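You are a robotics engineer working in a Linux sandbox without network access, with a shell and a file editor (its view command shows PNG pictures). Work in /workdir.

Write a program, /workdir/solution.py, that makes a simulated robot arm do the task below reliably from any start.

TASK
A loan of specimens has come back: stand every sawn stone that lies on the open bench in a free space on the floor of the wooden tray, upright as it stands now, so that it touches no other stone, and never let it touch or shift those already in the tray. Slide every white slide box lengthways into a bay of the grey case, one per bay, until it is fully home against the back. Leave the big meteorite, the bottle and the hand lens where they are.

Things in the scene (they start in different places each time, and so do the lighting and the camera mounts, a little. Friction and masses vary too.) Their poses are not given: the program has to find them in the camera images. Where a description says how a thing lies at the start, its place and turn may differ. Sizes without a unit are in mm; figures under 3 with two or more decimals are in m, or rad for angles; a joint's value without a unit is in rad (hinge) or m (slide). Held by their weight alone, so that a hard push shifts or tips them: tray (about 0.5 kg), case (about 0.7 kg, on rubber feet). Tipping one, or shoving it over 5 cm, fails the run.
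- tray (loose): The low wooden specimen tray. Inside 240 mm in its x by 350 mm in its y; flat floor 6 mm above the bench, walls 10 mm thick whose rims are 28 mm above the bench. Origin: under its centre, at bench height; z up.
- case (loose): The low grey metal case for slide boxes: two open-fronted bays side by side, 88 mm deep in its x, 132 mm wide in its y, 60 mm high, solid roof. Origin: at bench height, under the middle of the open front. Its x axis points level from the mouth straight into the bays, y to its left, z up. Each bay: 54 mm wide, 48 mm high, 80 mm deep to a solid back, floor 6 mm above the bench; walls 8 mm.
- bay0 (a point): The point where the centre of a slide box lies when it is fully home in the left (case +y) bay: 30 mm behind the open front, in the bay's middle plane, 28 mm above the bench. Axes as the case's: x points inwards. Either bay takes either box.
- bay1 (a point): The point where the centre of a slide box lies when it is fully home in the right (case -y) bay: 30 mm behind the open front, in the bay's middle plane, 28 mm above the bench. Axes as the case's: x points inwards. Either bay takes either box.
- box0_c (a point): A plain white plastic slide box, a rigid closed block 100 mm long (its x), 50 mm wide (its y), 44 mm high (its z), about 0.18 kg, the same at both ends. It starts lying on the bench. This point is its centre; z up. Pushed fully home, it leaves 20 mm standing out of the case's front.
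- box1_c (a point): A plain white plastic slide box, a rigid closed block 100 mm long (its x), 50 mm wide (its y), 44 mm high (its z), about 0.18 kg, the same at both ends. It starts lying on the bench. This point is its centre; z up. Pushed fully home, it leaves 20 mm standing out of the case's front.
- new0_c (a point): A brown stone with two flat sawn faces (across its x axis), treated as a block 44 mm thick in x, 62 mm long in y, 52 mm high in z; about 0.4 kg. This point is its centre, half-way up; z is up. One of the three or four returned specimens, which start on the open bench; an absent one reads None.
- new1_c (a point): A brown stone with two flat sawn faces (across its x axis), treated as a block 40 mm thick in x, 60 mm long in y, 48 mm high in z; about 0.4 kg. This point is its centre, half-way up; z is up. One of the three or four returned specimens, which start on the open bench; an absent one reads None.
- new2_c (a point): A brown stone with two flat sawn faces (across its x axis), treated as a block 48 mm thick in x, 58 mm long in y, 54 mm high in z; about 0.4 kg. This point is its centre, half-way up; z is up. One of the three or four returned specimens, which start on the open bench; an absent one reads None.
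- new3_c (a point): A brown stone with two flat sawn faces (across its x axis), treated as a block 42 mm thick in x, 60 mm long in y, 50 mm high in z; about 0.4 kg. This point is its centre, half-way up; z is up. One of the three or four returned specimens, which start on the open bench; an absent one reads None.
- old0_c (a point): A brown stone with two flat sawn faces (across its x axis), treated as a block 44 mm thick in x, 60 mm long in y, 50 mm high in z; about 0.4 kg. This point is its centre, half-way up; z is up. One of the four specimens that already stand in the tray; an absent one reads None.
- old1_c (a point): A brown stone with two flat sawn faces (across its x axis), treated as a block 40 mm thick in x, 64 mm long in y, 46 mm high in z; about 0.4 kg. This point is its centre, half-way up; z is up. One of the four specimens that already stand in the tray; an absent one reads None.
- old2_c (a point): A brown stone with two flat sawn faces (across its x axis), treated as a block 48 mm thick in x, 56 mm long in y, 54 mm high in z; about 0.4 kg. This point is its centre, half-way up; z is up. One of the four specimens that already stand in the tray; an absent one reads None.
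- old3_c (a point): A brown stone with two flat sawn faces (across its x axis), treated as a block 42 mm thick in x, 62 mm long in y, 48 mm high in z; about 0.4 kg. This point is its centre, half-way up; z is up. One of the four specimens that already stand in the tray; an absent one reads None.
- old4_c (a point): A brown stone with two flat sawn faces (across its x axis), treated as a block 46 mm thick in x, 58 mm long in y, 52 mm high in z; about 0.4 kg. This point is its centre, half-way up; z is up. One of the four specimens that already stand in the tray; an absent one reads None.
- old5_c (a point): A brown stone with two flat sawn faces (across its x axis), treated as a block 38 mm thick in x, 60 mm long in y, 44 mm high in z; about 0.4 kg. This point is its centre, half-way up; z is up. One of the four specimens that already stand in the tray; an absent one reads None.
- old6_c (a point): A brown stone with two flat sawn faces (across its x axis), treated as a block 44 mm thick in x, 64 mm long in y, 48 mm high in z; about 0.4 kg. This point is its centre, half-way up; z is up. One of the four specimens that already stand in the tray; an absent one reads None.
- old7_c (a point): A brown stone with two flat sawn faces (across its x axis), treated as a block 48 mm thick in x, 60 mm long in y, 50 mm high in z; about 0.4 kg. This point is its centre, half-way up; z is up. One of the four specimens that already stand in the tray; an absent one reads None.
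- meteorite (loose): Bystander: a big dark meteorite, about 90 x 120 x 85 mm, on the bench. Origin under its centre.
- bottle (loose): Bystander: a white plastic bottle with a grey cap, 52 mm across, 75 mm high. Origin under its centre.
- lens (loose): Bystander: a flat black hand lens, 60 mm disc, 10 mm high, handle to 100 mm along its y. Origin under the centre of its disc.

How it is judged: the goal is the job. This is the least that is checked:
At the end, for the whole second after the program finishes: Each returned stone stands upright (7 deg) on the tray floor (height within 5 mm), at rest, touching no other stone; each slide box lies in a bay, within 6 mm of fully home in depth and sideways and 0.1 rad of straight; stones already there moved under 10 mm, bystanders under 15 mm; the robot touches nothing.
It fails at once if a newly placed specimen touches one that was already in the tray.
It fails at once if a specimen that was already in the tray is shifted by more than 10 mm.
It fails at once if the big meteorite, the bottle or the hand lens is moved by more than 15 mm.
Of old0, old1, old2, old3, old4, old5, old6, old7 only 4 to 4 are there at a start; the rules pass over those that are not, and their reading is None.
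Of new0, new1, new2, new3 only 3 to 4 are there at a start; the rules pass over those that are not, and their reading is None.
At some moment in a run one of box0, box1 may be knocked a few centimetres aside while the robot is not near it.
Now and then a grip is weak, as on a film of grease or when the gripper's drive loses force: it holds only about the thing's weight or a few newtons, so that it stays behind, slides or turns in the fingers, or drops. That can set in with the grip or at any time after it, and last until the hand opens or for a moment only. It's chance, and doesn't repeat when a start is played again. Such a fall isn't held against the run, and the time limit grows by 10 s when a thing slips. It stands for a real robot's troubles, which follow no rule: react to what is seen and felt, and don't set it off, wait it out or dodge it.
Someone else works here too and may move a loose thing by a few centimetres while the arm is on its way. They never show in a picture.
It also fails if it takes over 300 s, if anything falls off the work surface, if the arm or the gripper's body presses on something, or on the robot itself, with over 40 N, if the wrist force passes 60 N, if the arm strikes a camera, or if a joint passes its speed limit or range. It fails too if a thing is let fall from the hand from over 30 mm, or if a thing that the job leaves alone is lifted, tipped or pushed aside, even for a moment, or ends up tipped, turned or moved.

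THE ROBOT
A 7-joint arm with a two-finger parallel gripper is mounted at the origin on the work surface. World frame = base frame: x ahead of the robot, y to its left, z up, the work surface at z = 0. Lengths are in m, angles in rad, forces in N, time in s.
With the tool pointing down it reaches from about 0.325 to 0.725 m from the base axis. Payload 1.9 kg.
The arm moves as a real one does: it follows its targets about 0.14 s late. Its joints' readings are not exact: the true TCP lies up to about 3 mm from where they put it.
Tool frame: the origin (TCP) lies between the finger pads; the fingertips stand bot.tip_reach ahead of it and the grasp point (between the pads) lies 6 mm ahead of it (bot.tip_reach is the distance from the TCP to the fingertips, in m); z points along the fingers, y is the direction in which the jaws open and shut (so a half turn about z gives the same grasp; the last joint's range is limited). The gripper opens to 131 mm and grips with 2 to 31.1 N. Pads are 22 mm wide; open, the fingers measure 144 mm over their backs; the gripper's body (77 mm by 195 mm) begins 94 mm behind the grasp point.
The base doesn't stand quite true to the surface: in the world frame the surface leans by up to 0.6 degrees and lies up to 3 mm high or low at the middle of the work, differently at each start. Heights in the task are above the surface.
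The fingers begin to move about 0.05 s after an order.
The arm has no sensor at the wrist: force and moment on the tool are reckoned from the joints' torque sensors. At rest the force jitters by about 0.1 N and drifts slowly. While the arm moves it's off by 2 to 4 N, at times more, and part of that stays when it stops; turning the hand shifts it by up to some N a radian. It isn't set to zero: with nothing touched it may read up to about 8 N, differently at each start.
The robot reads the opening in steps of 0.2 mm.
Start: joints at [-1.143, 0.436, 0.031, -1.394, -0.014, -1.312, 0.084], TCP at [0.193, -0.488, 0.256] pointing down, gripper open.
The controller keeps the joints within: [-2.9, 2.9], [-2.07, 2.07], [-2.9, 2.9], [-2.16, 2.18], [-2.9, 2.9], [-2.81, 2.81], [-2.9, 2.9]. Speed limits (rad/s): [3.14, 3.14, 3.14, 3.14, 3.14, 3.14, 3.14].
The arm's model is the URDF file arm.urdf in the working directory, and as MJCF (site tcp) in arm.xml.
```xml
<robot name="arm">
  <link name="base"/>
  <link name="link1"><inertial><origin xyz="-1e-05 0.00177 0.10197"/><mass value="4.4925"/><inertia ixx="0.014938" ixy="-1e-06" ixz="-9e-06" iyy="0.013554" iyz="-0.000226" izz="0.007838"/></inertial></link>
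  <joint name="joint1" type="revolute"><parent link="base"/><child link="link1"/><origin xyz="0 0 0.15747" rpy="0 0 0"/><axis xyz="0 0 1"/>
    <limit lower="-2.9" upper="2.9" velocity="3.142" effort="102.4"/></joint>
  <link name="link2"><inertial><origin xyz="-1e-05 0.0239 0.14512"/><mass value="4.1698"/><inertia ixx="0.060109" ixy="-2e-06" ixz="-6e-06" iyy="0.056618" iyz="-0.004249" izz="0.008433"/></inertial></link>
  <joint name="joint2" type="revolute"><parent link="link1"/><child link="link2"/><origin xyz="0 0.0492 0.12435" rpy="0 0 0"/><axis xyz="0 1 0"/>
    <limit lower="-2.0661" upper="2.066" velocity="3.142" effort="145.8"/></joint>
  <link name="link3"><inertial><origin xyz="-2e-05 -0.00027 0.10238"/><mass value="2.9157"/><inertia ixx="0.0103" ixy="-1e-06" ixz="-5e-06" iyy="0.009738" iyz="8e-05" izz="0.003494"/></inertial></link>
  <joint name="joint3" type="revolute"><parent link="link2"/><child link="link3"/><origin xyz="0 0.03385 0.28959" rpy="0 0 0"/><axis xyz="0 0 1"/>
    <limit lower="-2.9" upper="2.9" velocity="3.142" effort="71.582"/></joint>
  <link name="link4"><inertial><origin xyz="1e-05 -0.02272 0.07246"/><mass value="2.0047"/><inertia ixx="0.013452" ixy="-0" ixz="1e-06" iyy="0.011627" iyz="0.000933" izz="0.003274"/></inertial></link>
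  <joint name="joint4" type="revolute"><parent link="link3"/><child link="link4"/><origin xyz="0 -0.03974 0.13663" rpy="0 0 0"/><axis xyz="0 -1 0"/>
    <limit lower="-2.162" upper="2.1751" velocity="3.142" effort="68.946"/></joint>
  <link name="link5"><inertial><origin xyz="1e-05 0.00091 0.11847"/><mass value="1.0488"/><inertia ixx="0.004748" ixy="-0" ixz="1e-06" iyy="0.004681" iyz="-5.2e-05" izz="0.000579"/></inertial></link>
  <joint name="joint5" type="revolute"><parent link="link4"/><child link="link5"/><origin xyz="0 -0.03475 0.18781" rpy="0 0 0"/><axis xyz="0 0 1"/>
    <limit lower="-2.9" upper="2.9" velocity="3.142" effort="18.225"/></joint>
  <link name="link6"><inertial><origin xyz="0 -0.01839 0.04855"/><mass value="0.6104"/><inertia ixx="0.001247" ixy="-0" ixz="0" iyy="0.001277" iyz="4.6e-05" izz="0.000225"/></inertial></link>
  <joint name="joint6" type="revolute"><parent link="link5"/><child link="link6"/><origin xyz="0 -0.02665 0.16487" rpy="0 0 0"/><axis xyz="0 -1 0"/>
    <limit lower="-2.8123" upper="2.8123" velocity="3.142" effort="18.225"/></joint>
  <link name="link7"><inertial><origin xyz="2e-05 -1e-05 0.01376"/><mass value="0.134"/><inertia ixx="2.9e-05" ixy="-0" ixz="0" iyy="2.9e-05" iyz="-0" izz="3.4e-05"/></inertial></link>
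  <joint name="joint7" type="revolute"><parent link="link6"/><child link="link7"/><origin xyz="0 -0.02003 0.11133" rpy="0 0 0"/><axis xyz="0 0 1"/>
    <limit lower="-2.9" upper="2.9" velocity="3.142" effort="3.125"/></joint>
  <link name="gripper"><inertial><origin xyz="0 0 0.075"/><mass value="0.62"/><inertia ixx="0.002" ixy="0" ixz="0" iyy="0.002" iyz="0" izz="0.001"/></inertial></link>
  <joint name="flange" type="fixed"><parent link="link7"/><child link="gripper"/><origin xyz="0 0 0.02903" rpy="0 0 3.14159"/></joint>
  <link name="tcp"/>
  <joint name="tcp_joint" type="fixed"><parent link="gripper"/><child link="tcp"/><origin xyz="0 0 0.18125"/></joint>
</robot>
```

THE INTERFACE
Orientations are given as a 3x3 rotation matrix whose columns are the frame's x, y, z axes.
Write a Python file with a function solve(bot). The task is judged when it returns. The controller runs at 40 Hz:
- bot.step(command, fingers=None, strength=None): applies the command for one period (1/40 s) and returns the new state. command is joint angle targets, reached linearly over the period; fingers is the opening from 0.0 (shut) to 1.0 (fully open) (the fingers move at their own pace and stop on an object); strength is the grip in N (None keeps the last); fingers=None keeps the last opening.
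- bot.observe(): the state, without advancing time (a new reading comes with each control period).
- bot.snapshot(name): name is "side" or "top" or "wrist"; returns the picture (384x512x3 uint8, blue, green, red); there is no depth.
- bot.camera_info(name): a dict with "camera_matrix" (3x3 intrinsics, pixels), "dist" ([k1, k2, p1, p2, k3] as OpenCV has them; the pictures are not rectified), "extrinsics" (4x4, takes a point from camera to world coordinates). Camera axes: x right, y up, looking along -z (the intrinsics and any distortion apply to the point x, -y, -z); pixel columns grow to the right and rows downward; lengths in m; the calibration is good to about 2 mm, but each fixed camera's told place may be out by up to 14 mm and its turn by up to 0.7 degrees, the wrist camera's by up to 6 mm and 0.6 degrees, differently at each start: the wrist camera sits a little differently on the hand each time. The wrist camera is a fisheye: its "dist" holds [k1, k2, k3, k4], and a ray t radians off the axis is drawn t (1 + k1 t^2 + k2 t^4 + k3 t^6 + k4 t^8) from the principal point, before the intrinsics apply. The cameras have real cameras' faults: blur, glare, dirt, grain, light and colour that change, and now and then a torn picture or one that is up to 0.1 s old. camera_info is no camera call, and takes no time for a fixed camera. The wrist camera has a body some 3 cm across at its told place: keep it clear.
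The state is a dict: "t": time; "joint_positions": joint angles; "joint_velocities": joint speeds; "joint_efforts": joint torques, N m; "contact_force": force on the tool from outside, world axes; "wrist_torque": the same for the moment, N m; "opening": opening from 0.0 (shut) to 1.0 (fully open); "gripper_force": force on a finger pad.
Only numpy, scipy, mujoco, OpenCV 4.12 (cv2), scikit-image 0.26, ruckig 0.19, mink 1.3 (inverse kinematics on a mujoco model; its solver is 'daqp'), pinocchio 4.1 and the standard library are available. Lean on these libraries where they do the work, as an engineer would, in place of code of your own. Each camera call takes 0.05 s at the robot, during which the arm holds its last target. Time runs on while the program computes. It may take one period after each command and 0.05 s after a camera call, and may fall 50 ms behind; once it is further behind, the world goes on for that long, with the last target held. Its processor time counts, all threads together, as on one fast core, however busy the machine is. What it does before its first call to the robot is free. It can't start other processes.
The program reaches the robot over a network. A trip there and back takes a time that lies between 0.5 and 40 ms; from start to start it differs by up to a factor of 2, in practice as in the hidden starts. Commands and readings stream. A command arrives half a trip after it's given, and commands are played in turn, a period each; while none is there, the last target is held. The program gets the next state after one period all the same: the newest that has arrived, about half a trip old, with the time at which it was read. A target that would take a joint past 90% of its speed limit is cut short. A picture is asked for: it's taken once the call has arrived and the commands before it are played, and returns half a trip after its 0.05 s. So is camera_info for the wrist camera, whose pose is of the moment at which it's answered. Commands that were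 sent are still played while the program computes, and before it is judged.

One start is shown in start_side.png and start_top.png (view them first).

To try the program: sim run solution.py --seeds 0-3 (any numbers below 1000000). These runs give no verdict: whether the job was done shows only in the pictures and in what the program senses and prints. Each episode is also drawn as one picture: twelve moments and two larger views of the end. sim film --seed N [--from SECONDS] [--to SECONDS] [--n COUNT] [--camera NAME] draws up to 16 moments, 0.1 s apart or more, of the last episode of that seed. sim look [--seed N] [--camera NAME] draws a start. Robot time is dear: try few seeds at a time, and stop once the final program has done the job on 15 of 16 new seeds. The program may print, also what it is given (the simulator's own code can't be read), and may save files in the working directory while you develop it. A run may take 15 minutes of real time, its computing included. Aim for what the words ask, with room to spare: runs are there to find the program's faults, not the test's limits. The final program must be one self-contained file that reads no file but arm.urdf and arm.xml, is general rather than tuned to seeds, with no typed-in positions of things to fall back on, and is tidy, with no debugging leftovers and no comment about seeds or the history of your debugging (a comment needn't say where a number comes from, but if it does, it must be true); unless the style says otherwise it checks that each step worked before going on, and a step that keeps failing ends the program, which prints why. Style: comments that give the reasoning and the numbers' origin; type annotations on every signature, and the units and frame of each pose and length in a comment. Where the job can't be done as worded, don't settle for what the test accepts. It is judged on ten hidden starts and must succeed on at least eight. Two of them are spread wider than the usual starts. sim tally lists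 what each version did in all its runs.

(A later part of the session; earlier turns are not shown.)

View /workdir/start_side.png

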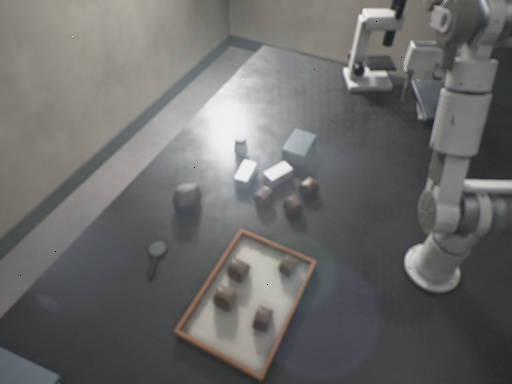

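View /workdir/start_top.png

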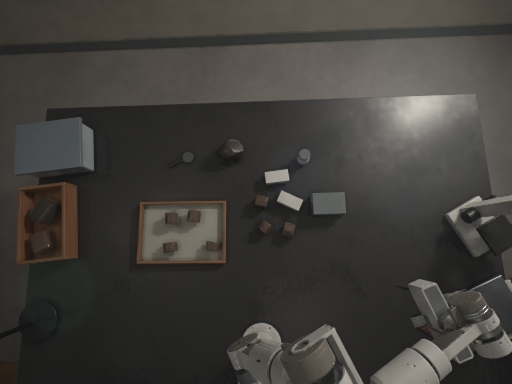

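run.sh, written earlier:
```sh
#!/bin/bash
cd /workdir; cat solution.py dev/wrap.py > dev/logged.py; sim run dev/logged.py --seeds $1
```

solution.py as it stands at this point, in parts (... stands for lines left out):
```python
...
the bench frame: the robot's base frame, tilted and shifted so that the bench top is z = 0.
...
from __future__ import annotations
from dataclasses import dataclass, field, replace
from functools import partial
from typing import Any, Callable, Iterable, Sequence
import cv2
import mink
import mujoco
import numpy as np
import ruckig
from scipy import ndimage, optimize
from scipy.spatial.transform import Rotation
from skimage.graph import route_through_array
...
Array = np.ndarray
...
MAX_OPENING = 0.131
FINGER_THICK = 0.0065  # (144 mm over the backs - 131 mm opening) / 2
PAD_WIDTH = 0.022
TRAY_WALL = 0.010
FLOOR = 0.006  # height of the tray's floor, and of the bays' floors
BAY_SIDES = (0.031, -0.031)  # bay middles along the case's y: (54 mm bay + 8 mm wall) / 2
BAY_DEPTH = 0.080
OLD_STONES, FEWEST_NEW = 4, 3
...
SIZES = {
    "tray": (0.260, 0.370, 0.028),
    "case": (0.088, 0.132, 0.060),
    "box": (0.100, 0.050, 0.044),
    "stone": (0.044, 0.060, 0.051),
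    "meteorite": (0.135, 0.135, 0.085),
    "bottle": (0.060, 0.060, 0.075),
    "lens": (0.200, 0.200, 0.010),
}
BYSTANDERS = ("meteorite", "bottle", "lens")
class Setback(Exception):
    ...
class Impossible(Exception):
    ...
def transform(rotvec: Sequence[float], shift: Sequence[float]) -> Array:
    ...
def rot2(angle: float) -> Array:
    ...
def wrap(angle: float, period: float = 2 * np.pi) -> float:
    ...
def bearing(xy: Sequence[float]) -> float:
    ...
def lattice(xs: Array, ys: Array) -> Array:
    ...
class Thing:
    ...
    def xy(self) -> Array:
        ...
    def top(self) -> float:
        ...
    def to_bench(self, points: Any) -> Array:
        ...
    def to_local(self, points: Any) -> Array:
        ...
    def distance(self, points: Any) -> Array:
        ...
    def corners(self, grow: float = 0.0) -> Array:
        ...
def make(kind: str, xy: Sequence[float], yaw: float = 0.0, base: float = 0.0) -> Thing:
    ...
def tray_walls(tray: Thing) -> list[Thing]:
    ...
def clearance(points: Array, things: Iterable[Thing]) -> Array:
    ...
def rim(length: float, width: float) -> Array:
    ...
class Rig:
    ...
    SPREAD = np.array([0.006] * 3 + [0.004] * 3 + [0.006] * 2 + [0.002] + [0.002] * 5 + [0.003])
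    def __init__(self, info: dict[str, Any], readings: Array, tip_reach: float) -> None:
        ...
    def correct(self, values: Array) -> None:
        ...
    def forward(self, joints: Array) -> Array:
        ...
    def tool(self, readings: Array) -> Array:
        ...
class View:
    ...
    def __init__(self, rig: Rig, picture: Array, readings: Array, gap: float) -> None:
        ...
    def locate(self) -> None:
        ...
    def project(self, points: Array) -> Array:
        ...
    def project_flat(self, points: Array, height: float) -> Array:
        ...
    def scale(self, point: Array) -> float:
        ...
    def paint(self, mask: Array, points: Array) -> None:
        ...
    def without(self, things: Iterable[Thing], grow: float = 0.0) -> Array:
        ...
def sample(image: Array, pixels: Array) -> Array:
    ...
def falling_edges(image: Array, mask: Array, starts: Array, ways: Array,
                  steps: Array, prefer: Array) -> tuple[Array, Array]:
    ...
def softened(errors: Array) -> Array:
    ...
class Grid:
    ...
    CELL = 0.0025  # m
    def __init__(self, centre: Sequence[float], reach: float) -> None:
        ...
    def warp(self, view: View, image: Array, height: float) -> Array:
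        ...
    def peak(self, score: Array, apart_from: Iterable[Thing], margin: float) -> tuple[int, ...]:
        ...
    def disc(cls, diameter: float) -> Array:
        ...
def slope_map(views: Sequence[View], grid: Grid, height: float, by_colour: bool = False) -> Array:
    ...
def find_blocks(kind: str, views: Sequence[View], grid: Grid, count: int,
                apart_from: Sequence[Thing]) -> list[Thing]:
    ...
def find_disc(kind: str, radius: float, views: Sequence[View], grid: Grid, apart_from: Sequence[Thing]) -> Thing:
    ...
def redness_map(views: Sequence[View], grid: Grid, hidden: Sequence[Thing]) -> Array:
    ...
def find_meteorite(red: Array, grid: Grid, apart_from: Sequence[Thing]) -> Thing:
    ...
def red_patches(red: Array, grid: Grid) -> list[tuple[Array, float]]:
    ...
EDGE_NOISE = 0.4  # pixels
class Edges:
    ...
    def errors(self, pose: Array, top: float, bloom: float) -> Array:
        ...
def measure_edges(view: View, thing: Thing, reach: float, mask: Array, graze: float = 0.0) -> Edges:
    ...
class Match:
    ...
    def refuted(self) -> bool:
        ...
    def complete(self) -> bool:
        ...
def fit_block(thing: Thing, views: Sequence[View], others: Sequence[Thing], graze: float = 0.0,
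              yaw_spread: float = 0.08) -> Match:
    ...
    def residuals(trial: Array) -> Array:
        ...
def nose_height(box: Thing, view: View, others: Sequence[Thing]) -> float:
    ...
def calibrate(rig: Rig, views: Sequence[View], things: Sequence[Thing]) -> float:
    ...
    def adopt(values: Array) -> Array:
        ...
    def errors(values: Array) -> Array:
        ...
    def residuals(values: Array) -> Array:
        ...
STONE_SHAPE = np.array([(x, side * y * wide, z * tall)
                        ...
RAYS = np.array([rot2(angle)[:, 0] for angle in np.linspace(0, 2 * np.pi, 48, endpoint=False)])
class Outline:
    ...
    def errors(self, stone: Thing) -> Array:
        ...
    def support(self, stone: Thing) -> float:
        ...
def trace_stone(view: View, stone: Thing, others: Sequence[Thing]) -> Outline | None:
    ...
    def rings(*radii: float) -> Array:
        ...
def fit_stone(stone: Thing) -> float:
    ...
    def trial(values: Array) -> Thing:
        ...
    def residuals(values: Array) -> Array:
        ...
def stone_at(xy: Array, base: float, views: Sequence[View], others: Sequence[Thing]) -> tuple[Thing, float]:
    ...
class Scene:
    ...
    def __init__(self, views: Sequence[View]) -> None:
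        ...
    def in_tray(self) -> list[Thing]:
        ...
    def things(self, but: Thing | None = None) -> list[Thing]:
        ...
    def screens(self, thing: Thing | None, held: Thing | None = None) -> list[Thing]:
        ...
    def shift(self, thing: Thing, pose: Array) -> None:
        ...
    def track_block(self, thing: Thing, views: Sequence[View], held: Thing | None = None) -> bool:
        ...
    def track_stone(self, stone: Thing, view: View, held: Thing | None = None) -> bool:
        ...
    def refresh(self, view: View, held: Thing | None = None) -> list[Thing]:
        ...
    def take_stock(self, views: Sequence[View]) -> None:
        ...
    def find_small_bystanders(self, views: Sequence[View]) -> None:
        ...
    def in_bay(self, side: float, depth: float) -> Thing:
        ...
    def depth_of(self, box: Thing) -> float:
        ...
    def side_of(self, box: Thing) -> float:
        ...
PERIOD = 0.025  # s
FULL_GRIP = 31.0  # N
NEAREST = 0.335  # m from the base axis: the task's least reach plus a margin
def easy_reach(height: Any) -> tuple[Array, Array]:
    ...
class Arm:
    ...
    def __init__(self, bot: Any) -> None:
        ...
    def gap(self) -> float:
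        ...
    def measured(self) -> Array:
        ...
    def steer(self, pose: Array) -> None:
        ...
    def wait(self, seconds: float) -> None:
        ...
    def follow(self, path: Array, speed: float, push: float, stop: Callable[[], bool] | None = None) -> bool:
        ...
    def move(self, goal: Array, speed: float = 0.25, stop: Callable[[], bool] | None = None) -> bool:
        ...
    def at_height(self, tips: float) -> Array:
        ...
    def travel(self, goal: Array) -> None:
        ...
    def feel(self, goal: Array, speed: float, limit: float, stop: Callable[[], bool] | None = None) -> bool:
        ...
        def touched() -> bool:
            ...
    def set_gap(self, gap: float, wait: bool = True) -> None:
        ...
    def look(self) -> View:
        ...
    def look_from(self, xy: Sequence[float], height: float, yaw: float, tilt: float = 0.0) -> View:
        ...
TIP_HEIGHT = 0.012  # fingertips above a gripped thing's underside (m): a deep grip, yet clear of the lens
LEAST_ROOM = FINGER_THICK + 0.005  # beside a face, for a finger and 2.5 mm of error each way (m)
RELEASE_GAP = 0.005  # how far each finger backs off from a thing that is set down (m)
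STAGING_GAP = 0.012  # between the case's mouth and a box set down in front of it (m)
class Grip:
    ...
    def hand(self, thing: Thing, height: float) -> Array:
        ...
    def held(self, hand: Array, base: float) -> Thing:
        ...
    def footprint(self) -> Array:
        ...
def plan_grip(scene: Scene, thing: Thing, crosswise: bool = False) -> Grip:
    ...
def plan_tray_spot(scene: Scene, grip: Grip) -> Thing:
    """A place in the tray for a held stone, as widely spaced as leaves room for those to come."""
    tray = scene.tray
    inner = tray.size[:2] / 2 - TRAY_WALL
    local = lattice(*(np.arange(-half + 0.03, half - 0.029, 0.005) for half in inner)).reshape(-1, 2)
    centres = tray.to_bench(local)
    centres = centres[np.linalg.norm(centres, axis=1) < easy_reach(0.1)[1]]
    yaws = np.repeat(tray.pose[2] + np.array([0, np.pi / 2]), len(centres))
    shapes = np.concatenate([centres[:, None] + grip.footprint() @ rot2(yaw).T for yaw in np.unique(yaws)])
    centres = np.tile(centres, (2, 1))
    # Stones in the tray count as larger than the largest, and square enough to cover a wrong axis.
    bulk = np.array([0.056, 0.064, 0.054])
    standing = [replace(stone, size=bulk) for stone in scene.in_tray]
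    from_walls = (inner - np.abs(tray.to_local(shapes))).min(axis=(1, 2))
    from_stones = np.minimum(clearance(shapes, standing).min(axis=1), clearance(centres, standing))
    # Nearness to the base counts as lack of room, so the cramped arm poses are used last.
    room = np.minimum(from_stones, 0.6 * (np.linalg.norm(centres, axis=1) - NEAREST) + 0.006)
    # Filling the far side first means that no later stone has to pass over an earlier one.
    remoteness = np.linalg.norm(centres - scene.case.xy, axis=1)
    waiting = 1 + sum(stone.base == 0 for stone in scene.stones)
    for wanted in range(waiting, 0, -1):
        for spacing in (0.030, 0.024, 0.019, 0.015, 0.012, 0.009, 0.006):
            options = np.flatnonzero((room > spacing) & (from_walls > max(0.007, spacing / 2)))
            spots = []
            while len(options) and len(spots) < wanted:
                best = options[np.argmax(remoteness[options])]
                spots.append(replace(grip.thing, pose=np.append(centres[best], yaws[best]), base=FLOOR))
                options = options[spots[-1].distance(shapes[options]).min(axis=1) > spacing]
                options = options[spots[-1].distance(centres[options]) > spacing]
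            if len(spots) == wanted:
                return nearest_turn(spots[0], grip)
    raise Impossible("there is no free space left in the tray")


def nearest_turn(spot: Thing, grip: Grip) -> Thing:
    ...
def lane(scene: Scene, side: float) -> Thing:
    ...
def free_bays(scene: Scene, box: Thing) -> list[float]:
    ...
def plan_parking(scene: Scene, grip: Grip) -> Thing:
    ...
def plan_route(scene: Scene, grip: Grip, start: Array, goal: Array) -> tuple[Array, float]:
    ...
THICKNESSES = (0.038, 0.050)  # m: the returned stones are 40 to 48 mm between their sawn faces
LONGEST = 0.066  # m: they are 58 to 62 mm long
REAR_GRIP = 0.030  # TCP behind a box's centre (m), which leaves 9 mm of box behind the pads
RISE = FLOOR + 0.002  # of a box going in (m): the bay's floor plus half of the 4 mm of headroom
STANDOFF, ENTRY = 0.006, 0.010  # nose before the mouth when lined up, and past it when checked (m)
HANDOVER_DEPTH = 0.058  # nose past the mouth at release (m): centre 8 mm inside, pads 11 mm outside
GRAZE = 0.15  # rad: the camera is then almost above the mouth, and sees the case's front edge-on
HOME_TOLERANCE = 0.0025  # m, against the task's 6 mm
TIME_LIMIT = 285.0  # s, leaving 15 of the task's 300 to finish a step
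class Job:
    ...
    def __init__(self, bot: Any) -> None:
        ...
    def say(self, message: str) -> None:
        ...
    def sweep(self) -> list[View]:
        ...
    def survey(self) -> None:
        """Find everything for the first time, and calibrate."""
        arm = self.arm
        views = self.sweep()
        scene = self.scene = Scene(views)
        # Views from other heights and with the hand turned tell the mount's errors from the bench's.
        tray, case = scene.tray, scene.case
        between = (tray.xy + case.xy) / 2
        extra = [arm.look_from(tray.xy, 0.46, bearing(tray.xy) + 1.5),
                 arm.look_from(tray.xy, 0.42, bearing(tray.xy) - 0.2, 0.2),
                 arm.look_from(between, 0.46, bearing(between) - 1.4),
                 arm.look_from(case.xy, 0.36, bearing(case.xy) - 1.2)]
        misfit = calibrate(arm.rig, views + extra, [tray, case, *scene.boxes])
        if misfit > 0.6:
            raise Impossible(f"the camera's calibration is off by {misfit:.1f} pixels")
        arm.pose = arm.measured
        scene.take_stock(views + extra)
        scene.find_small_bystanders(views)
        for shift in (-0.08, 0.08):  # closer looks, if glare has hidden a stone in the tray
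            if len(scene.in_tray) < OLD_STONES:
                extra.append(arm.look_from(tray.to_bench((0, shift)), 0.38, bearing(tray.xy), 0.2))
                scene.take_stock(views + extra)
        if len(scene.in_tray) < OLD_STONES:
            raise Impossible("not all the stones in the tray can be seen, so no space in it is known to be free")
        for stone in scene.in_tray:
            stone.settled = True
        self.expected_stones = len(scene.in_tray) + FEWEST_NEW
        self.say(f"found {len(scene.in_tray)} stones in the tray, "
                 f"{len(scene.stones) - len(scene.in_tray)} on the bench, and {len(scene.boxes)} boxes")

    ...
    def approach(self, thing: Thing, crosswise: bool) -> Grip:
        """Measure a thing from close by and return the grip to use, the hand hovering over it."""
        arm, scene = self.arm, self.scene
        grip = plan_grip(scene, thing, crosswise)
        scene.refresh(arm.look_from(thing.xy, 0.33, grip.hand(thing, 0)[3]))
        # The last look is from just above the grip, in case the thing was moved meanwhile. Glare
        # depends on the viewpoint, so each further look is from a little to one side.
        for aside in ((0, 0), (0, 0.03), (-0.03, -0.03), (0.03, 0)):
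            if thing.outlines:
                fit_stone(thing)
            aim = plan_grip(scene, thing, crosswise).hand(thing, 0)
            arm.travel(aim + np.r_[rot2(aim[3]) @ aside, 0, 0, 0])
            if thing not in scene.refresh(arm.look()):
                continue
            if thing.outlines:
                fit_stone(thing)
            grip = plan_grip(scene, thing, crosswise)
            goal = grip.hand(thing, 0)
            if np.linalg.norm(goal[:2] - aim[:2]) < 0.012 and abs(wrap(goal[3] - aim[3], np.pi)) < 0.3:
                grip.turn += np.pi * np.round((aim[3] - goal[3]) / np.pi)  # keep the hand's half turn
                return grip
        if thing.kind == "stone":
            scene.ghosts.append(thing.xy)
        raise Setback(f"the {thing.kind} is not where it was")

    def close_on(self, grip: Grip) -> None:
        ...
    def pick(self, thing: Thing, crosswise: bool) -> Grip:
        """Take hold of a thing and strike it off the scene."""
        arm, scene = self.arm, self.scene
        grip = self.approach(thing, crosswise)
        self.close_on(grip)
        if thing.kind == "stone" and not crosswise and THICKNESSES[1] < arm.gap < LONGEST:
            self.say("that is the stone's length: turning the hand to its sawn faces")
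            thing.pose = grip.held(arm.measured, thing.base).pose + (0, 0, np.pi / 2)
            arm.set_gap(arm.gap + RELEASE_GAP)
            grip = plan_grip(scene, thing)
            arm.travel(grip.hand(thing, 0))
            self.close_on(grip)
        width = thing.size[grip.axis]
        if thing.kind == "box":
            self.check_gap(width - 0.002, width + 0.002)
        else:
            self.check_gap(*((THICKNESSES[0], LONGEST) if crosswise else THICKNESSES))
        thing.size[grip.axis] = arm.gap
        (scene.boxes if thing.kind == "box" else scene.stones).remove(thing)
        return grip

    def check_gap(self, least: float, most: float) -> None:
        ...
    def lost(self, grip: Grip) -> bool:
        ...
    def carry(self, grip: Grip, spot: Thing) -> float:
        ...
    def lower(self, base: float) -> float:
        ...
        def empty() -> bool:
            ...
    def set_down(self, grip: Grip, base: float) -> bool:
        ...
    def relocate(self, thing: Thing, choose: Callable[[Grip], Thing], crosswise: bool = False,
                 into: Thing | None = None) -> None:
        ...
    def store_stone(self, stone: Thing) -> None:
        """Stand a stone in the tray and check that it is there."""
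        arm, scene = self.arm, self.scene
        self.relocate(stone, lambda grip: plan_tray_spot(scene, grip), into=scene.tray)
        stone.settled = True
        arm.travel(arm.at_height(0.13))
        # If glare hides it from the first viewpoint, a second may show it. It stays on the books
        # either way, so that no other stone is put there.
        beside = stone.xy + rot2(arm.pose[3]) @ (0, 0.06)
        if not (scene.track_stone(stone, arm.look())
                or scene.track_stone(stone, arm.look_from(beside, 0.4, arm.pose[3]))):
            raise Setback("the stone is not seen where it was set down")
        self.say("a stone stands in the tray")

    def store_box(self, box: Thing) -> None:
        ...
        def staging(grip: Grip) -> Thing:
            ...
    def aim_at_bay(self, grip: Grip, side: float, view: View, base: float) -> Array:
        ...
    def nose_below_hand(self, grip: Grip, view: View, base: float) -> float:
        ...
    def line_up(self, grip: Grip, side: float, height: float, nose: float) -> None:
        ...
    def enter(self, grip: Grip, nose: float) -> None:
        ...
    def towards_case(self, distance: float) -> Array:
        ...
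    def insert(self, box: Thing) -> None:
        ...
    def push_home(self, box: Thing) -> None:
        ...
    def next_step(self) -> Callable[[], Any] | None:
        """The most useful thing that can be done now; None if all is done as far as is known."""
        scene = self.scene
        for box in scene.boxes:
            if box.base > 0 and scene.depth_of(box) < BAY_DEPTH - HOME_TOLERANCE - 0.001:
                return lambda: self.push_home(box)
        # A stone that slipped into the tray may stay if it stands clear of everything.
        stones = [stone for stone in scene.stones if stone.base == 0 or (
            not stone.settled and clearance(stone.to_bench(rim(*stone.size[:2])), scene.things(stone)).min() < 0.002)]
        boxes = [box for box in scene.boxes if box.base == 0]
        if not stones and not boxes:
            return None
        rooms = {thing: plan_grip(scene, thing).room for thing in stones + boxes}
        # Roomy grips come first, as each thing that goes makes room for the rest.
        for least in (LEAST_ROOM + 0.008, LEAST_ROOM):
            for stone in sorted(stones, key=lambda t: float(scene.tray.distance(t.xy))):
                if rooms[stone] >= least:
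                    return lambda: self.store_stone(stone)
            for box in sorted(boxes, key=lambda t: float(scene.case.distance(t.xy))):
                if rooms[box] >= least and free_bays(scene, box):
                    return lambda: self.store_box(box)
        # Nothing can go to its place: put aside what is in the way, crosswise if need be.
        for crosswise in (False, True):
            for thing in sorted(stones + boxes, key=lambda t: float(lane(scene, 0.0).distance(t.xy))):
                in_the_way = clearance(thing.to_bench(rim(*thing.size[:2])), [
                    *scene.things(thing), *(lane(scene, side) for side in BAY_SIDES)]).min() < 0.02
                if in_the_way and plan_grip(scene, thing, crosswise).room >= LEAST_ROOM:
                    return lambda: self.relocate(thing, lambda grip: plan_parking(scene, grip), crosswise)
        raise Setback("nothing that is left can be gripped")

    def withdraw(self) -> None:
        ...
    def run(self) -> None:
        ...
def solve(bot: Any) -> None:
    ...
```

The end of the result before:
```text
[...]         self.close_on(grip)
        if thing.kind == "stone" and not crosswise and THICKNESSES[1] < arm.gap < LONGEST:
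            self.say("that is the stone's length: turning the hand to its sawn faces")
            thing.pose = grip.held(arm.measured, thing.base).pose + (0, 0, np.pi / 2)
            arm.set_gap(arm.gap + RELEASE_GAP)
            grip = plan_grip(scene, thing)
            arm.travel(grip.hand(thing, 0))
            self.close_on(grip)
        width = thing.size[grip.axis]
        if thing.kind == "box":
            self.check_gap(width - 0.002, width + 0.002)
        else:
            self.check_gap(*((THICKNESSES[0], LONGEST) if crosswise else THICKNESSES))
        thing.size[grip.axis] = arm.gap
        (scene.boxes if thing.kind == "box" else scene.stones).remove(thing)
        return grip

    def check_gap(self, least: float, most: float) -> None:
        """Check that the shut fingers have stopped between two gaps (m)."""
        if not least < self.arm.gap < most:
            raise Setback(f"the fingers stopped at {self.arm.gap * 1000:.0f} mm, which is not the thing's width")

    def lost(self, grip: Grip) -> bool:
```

```bash
cd /workdir; python - <<'E'
s=open('solution.py').read()
a='''        arm, scene = self.arm, self.scene

        def staging'''
assert a in s
s=s.replace(a,'''        scene = self.scene

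        def staging''')
s=s.replace("    # Filling the far side first means that no later stone has to pass over an earlier one.\n","    # The stones come from the case's side. Filling the other side first keeps later ones from\n    # having to pass over earlier ones.\n")
s=s.replace('''        arm.travel(arm.at_height(0.13))
''','''        arm.travel(arm.at_height(0.13))
''')
open('solution.py','w').write(s)
E
python -m pyflakes solution.py; sim run solution.py --seeds 100-103 | grep -v 'stands in'
```

```text
seed 100: ran (163.52 s, 3.36 s of it while the program computed)
  peaks (forces smoothed over 0.04 s; joint_speed as a share of its limit): {'wrist_N': 7.02, 'joint_speed': 0.67}; upsets: ['box1 knocked at 8.7 s']
  printed:
      17.7 s  found 4 stones in the tray, 4 on the bench, and 2 boxes
     121.6 s  a box is home, 80.5 mm deep
     153.3 s  a box is home, 80.7 mm deep
     162.1 s  done
seed 101: ran (168.12 s, 3.72 s of it while the program computed)
  peaks (forces smoothed over 0.04 s; joint_speed as a share of its limit): {'wrist_N': 6.22, 'joint_speed': 0.67}; upsets: ['box0 knocked at 32.5 s']
  printed:
      17.4 s  found 4 stones in the tray, 3 on the bench, and 2 boxes
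      87.1 s  setback: the box sags in the grip
     127.6 s  a box is home, 80.5 mm deep
     158.1 s  a box is home, 80.5 mm deep
     166.6 s  done
seed 102: ran (141.07 s, 3.41 s of it while the program computed)
  peaks (forces smoothed over 0.04 s; joint_speed as a share of its limit): {'wrist_N': 5.94, 'joint_speed': 0.68}; upsets: ['box1 knocked at 11.6 s', 'new1 was moved 26 mm at 19.5 s']
  printed:
      17.1 s  found 4 stones in the tray, 3 on the bench, and 2 boxes
     100.4 s  a box is home, 80.5 mm deep
     131.1 s  a box is home, 80.5 mm deep
     139.6 s  done
seed 103: ran (139.0 s, 3.34 s of it while the program computed)
  peaks (forces smoothed over 0.04 s; joint_speed as a share of its limit): {'wrist_N': 6.7, 'joint_speed': 0.66}; upsets: ['new0 was moved 18 mm at 16.1 s', 'box1 knocked at 26.7 s']
  printed:
      17.3 s  found 4 stones in the tray, 3 on the bench, and 2 boxes
      98.2 s  a box is home, 80.1 mm deep
     129.1 s  a box is home, 80.0 mm deep
     137.5 s  done
seed 100 drawn, picture: /workdir/pics/film_39_100.png
seed 101 drawn, picture: /workdir/pics/film_39_101.png
seed 102 drawn, picture: /workdir/pics/film_39_102.png
seed 103 drawn, picture: /workdir/pics/film_39_103.png
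4 run
```

```bash
cd /workdir; sim run solution.py --seeds 104-107 | grep -v -e 'stands in' -e drawn; cat > dev/fin.py <<'E'
import sys,glob,cv2,numpy as np,os
ims=[]
for s in sys.argv[1:]:
    f=max(glob.glob(f'pics/film_*_{s}.png'),key=os.path.getmtime);im=cv2.imread(f)[675:]
    a=im[:,:600];b=cv2.resize(im[120:380,720:1060],None,fx=450/260,fy=450/260,interpolation=cv2.INTER_CUBIC)
    im=np.hstack([a,b[:450]]).copy();cv2.putText(im,s,(5,45),0,.8,(0,255,0),2);ims.append(cv2.resize(im,None,fx=.82,fy=.82))
cv2.imwrite('m.png',np.vstack([np.hstack(ims[i:i+2]) for i in range(0,len(ims),2)]))
E
python dev/fin.py 100 101 102 103 104 105 106 107
```

View /workdir/m.png

```text
seed 104: ran (178.5 s, 4.12 s of it while the program computed)
  peaks (forces smoothed over 0.04 s; joint_speed as a share of its limit): {'wrist_N': 6.89, 'joint_speed': 0.67}; upsets: ['box0 knocked at 31.0 s']
  printed:
      17.5 s  found 4 stones in the tray, 4 on the bench, and 2 boxes
      44.5 s  setback: the stone slipped from the fingers
      86.8 s  the stone had slid 4 mm in the fingers
     136.0 s  a box is home, 80.3 mm deep
     168.5 s  a box is home, 80.5 mm deep
     177.0 s  done
seed 105: ran (188.27 s, 4.35 s of it while the program computed)
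  peaks (forces smoothed over 0.04 s; joint_speed as a share of its limit): {'wrist_N': 7.19, 'joint_speed': 0.67}; upsets: ['new0 was moved 29 mm at 19.7 s', 'box0 knocked at 31.1 s']
  printed:
      17.2 s  found 4 stones in the tray, 4 on the bench, and 2 boxes
      83.0 s  the stone had slid 3 mm in the fingers
      98.2 s  the box had slid 4 mm in the fingers
     134.0 s  setback: the box is not seen to go home
     147.0 s  a box is home, 80.3 mm deep
     178.2 s  a box is home, 80.4 mm deep
     186.8 s  done
seed 106: ran (162.15 s, 3.64 s of it while the program computed)
  peaks (forces smoothed over 0.04 s; joint_speed as a share of its limit): {'wrist_N': 6.57, 'joint_speed': 0.67}; upsets: ['box0 knocked at 48.1 s']
  printed:
      17.5 s  found 4 stones in the tray, 4 on the bench, and 2 boxes
     119.6 s  a box is home, 79.9 mm deep
     152.2 s  a box is home, 80.0 mm deep
     160.7 s  done
seed 107: ran (226.77 s, 5.17 s of it while the program computed)
  peaks (forces smoothed over 0.04 s; joint_speed as a share of its limit): {'wrist_N': 6.89, 'joint_speed': 0.68}; upsets: ['box0 knocked at 54.8 s']
  printed:
      17.7 s  found 4 stones in the tray, 4 on the bench, and 2 boxes
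      44.8 s  setback: the stone slipped from the fingers
     127.8 s  setback: the box sags in the grip
     168.8 s  a box is home, 80.3 mm deep
     216.6 s  a box is home, 80.2 mm deep
     225.3 s  done
4 run
```

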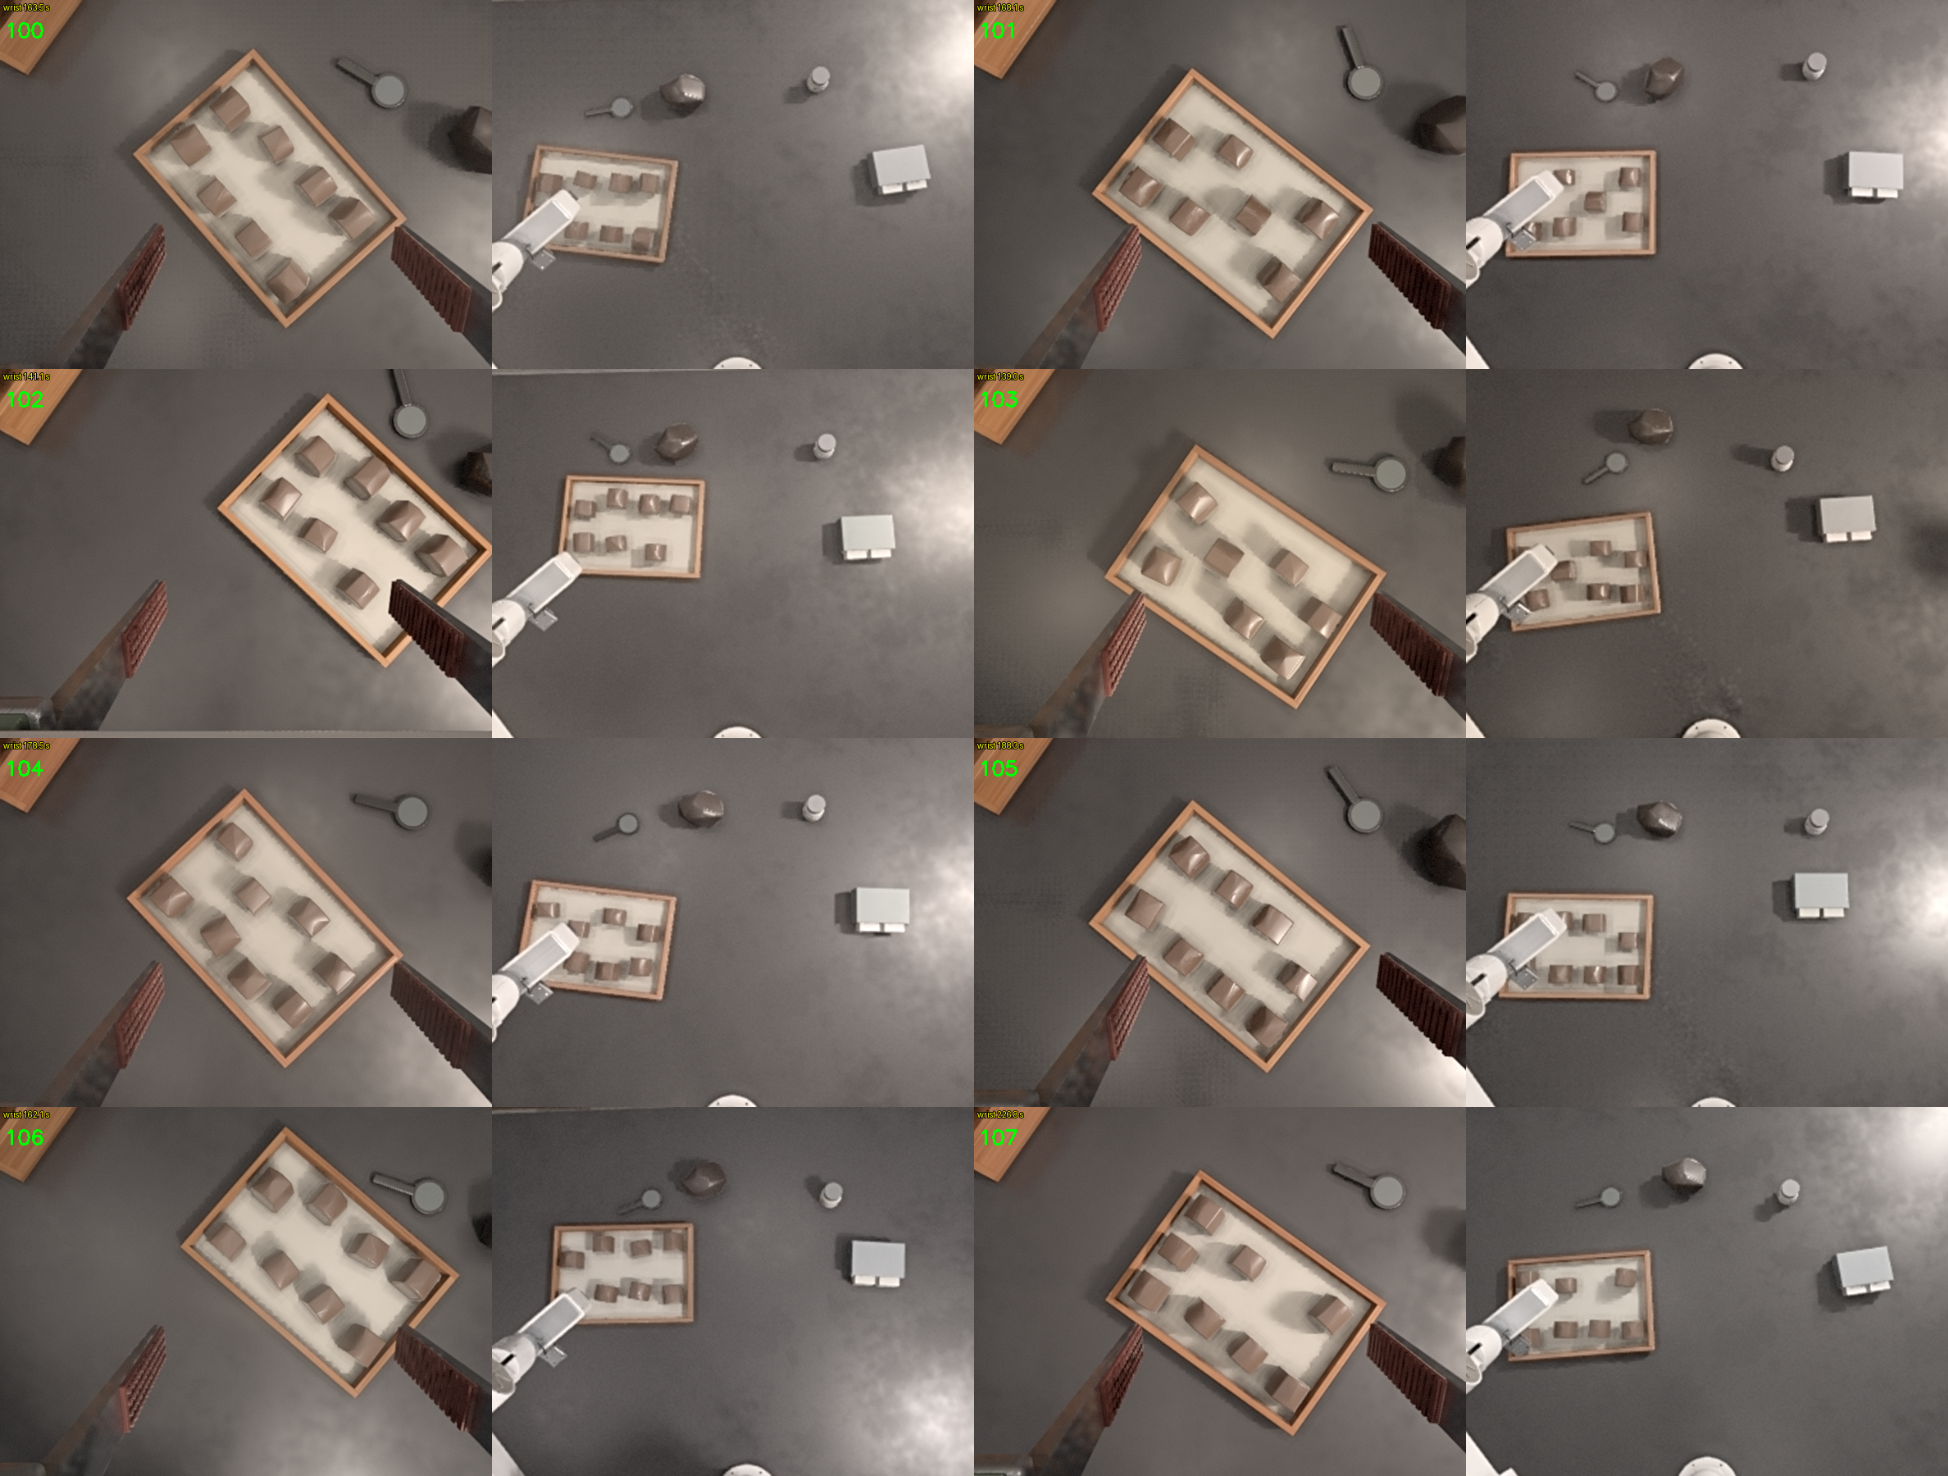

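```bash
cd /workdir; python - <<'E'
s=open('/workdir/dev/wrap.py').read()
s=s.replace("    class B:",'''    global fit_block
    FB=fit_block
    def fit_block(th,vs,others,*a,**k):
        m=FB(th,vs,others,*a,**k)
        if __import__('sys')._getframe(1).f_code.co_name=='<genexpr>' and m.found[2]:
            sc=cur['job'].scene;print('          %.1f start %.1f -> %.1f'%(trace[-1][0],1000*sc.depth_of(th),1000*sc.depth_of(replace(th,pose=m.pose))),m.sought,m.found,round(m.bloom,2))
        return m
    class B:''')
open('/workdir/dev/wrap.py','w').write(s)
E
./run.sh 105,107 | grep -v -e 'stands in' -e nose -e spot
```

```text
seed 105: ran (165.17 s, 3.58 s of it while the program computed)
  peaks (forces smoothed over 0.04 s; joint_speed as a share of its limit): {'wrist_N': 7.2, 'joint_speed': 0.67}; upsets: ['new0 was moved 29 mm at 19.4 s', 'box0 knocked at 31.1 s']
  printed:
    key 414149
      17.1 s  found 4 stones in the tray, 4 on the bench, and 2 boxes
    [-2.2045  0.5367  3.2597 -6.6744  0.8108  3.016  -0.4116  4.5429  1.067   0.9055 -0.0429 -0.7053 -0.8698 -0.4632 -0.0223]
            jump tray 38.0 [  3.9886   1.0184 -10.6325]
            jump box 54.8 [-29.1724  10.9486   9.4816]
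              108.9 start 64.0 -> 57.3 [ 0 12 14 12] [ 0 12 14 12] 0.89
              108.9 start 56.0 -> 57.3 [ 0 12 14 12] [ 0 12 14 12] 0.89
              115.5 start 64.0 -> 59.9 [ 0 11 14 11] [ 0 11 14 11] 0.89
              115.5 start 56.0 -> 59.9 [ 0 11 14 11] [ 0 11 14 11] 0.88
              115.5 start 32.0 -> 33.0 [ 0 20 14 20] [ 0 12  3 12] 0.86
              123.6 start 80.0 -> 80.4 [ 0  5 14  5] [ 0  5 14  5] 0.89
              123.6 start 72.0 -> 80.3 [ 0  5 14  5] [ 0  5 14  5] 0.89
              123.6 start 64.0 -> 65.0 [ 0 10 14  9] [0 6 1 5] 0.82
              123.6 start 56.0 -> 58.1 [ 0 12 14 12] [0 6 1 6] 0.88
              123.6 start 48.0 -> 48.8 [ 0 15 14 14] [0 7 1 5] 0.79
              123.6 start 32.0 -> 32.5 [ 0 20 14 20] [0 9 1 6] 0.87
              123.6 start 24.0 -> 26.7 [ 0 22 14 22] [ 0 10  1  6] 0.8
     123.6 s  a box is home, 80.4 mm deep
              146.8 start 64.0 -> 58.2 [ 0 12 14 12] [ 0 12 14 12] 0.95
              146.8 start 56.0 -> 58.2 [ 0 12 14 12] [ 0 12 14 12] 0.94
              146.8 start 48.0 -> 51.0 [ 0 14 14 14] [ 0 13  2 13] 0.94
              154.9 start 80.0 -> 80.3 [ 0  5 14  5] [ 0  5 14  5] 0.95
              154.9 start 72.0 -> 80.3 [ 0  5 14  5] [ 0  5 14  5] 0.95
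              154.9 start 64.0 -> 61.4 [ 0 11 14 10] [0 7 1 5] 0.85
              154.9 start 56.0 -> 58.4 [ 0 12 14 12] [0 6 2 6] 0.9
              154.9 start 48.0 -> 51.8 [ 0 14 14 14] [0 6 2 6] 0.89
              154.9 start 40.0 -> 44.9 [ 0 16 14 16] [0 6 1 5] 0.94
     154.9 s  a box is home, 80.3 mm deep
     163.4 s  done
seed 107: ran (214.48 s, 4.92 s of it while the program computed)
  peaks (forces smoothed over 0.04 s; joint_speed as a share of its limit): {'wrist_N': 6.9, 'joint_speed': 0.68}; upsets: ['box0 knocked at 54.8 s']
  printed:
    key 405161
      17.4 s  found 4 stones in the tray, 4 on the bench, and 2 boxes
    [-5.0406  3.4392  0.4106 -3.086   0.7283 -0.0521 -0.9126  3.8799 -0.557   0.3976  0.0633  0.1297 -1.1334 -0.4691 -1.0641]
            missing box 93.9
              115.5 start 64.0 -> 58.1 [ 0 12 14 12] [ 0 12 14 12] 0.88
              115.5 start 56.0 -> 58.1 [ 0 12 14 12] [ 0 12 14 12] 0.87
              115.5 start 24.0 -> 20.5 [ 0 24 14 24] [ 0 13  1 13] 0.84
              115.5 start 16.0 -> 13.5 [ 0 26 14 26] [ 0 13  2 13] 0.85
              123.7 start 80.0 -> 80.4 [ 0  5 14  5] [ 0  5 14  5] 0.96
              123.7 start 72.0 -> 80.4 [ 0  5 14  5] [ 0  5 14  5] 0.96
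     123.7 s  a box is home, 80.4 mm deep
            jump box 127.3 [19.3648 25.2426 -1.1956]
     127.3 s  setback: there is no room for the fingers beside the box
     160.6 s  setback: the box slipped from the fingers
              195.7 start 64.0 -> 57.7 [ 0 12 14 12] [ 0 12 14 12] 0.88
              195.7 start 56.0 -> 57.7 [ 0 12 14 12] [ 0 12 14 12] 0.88
              195.7 start 24.0 -> 19.2 [ 0 24 14 24] [ 0 13  2 13] 0.86
              195.7 start 16.0 -> 12.5 [ 0 26 14 26] [ 0 13  1 13] 0.87
              203.9 start 80.0 -> 80.5 [ 0  5 14  4] [ 0  5 14  4] 0.97
              203.9 start 72.0 -> 80.5 [ 0  5 14  4] [ 0  5 14  4] 0.96
     203.9 s  a box is home, 80.5 mm deep
     212.6 s  done
seed 105 drawn, picture: /workdir/pics/film_45_105.png
seed 107 drawn, picture: /workdir/pics/film_45_107.png
2 run
```

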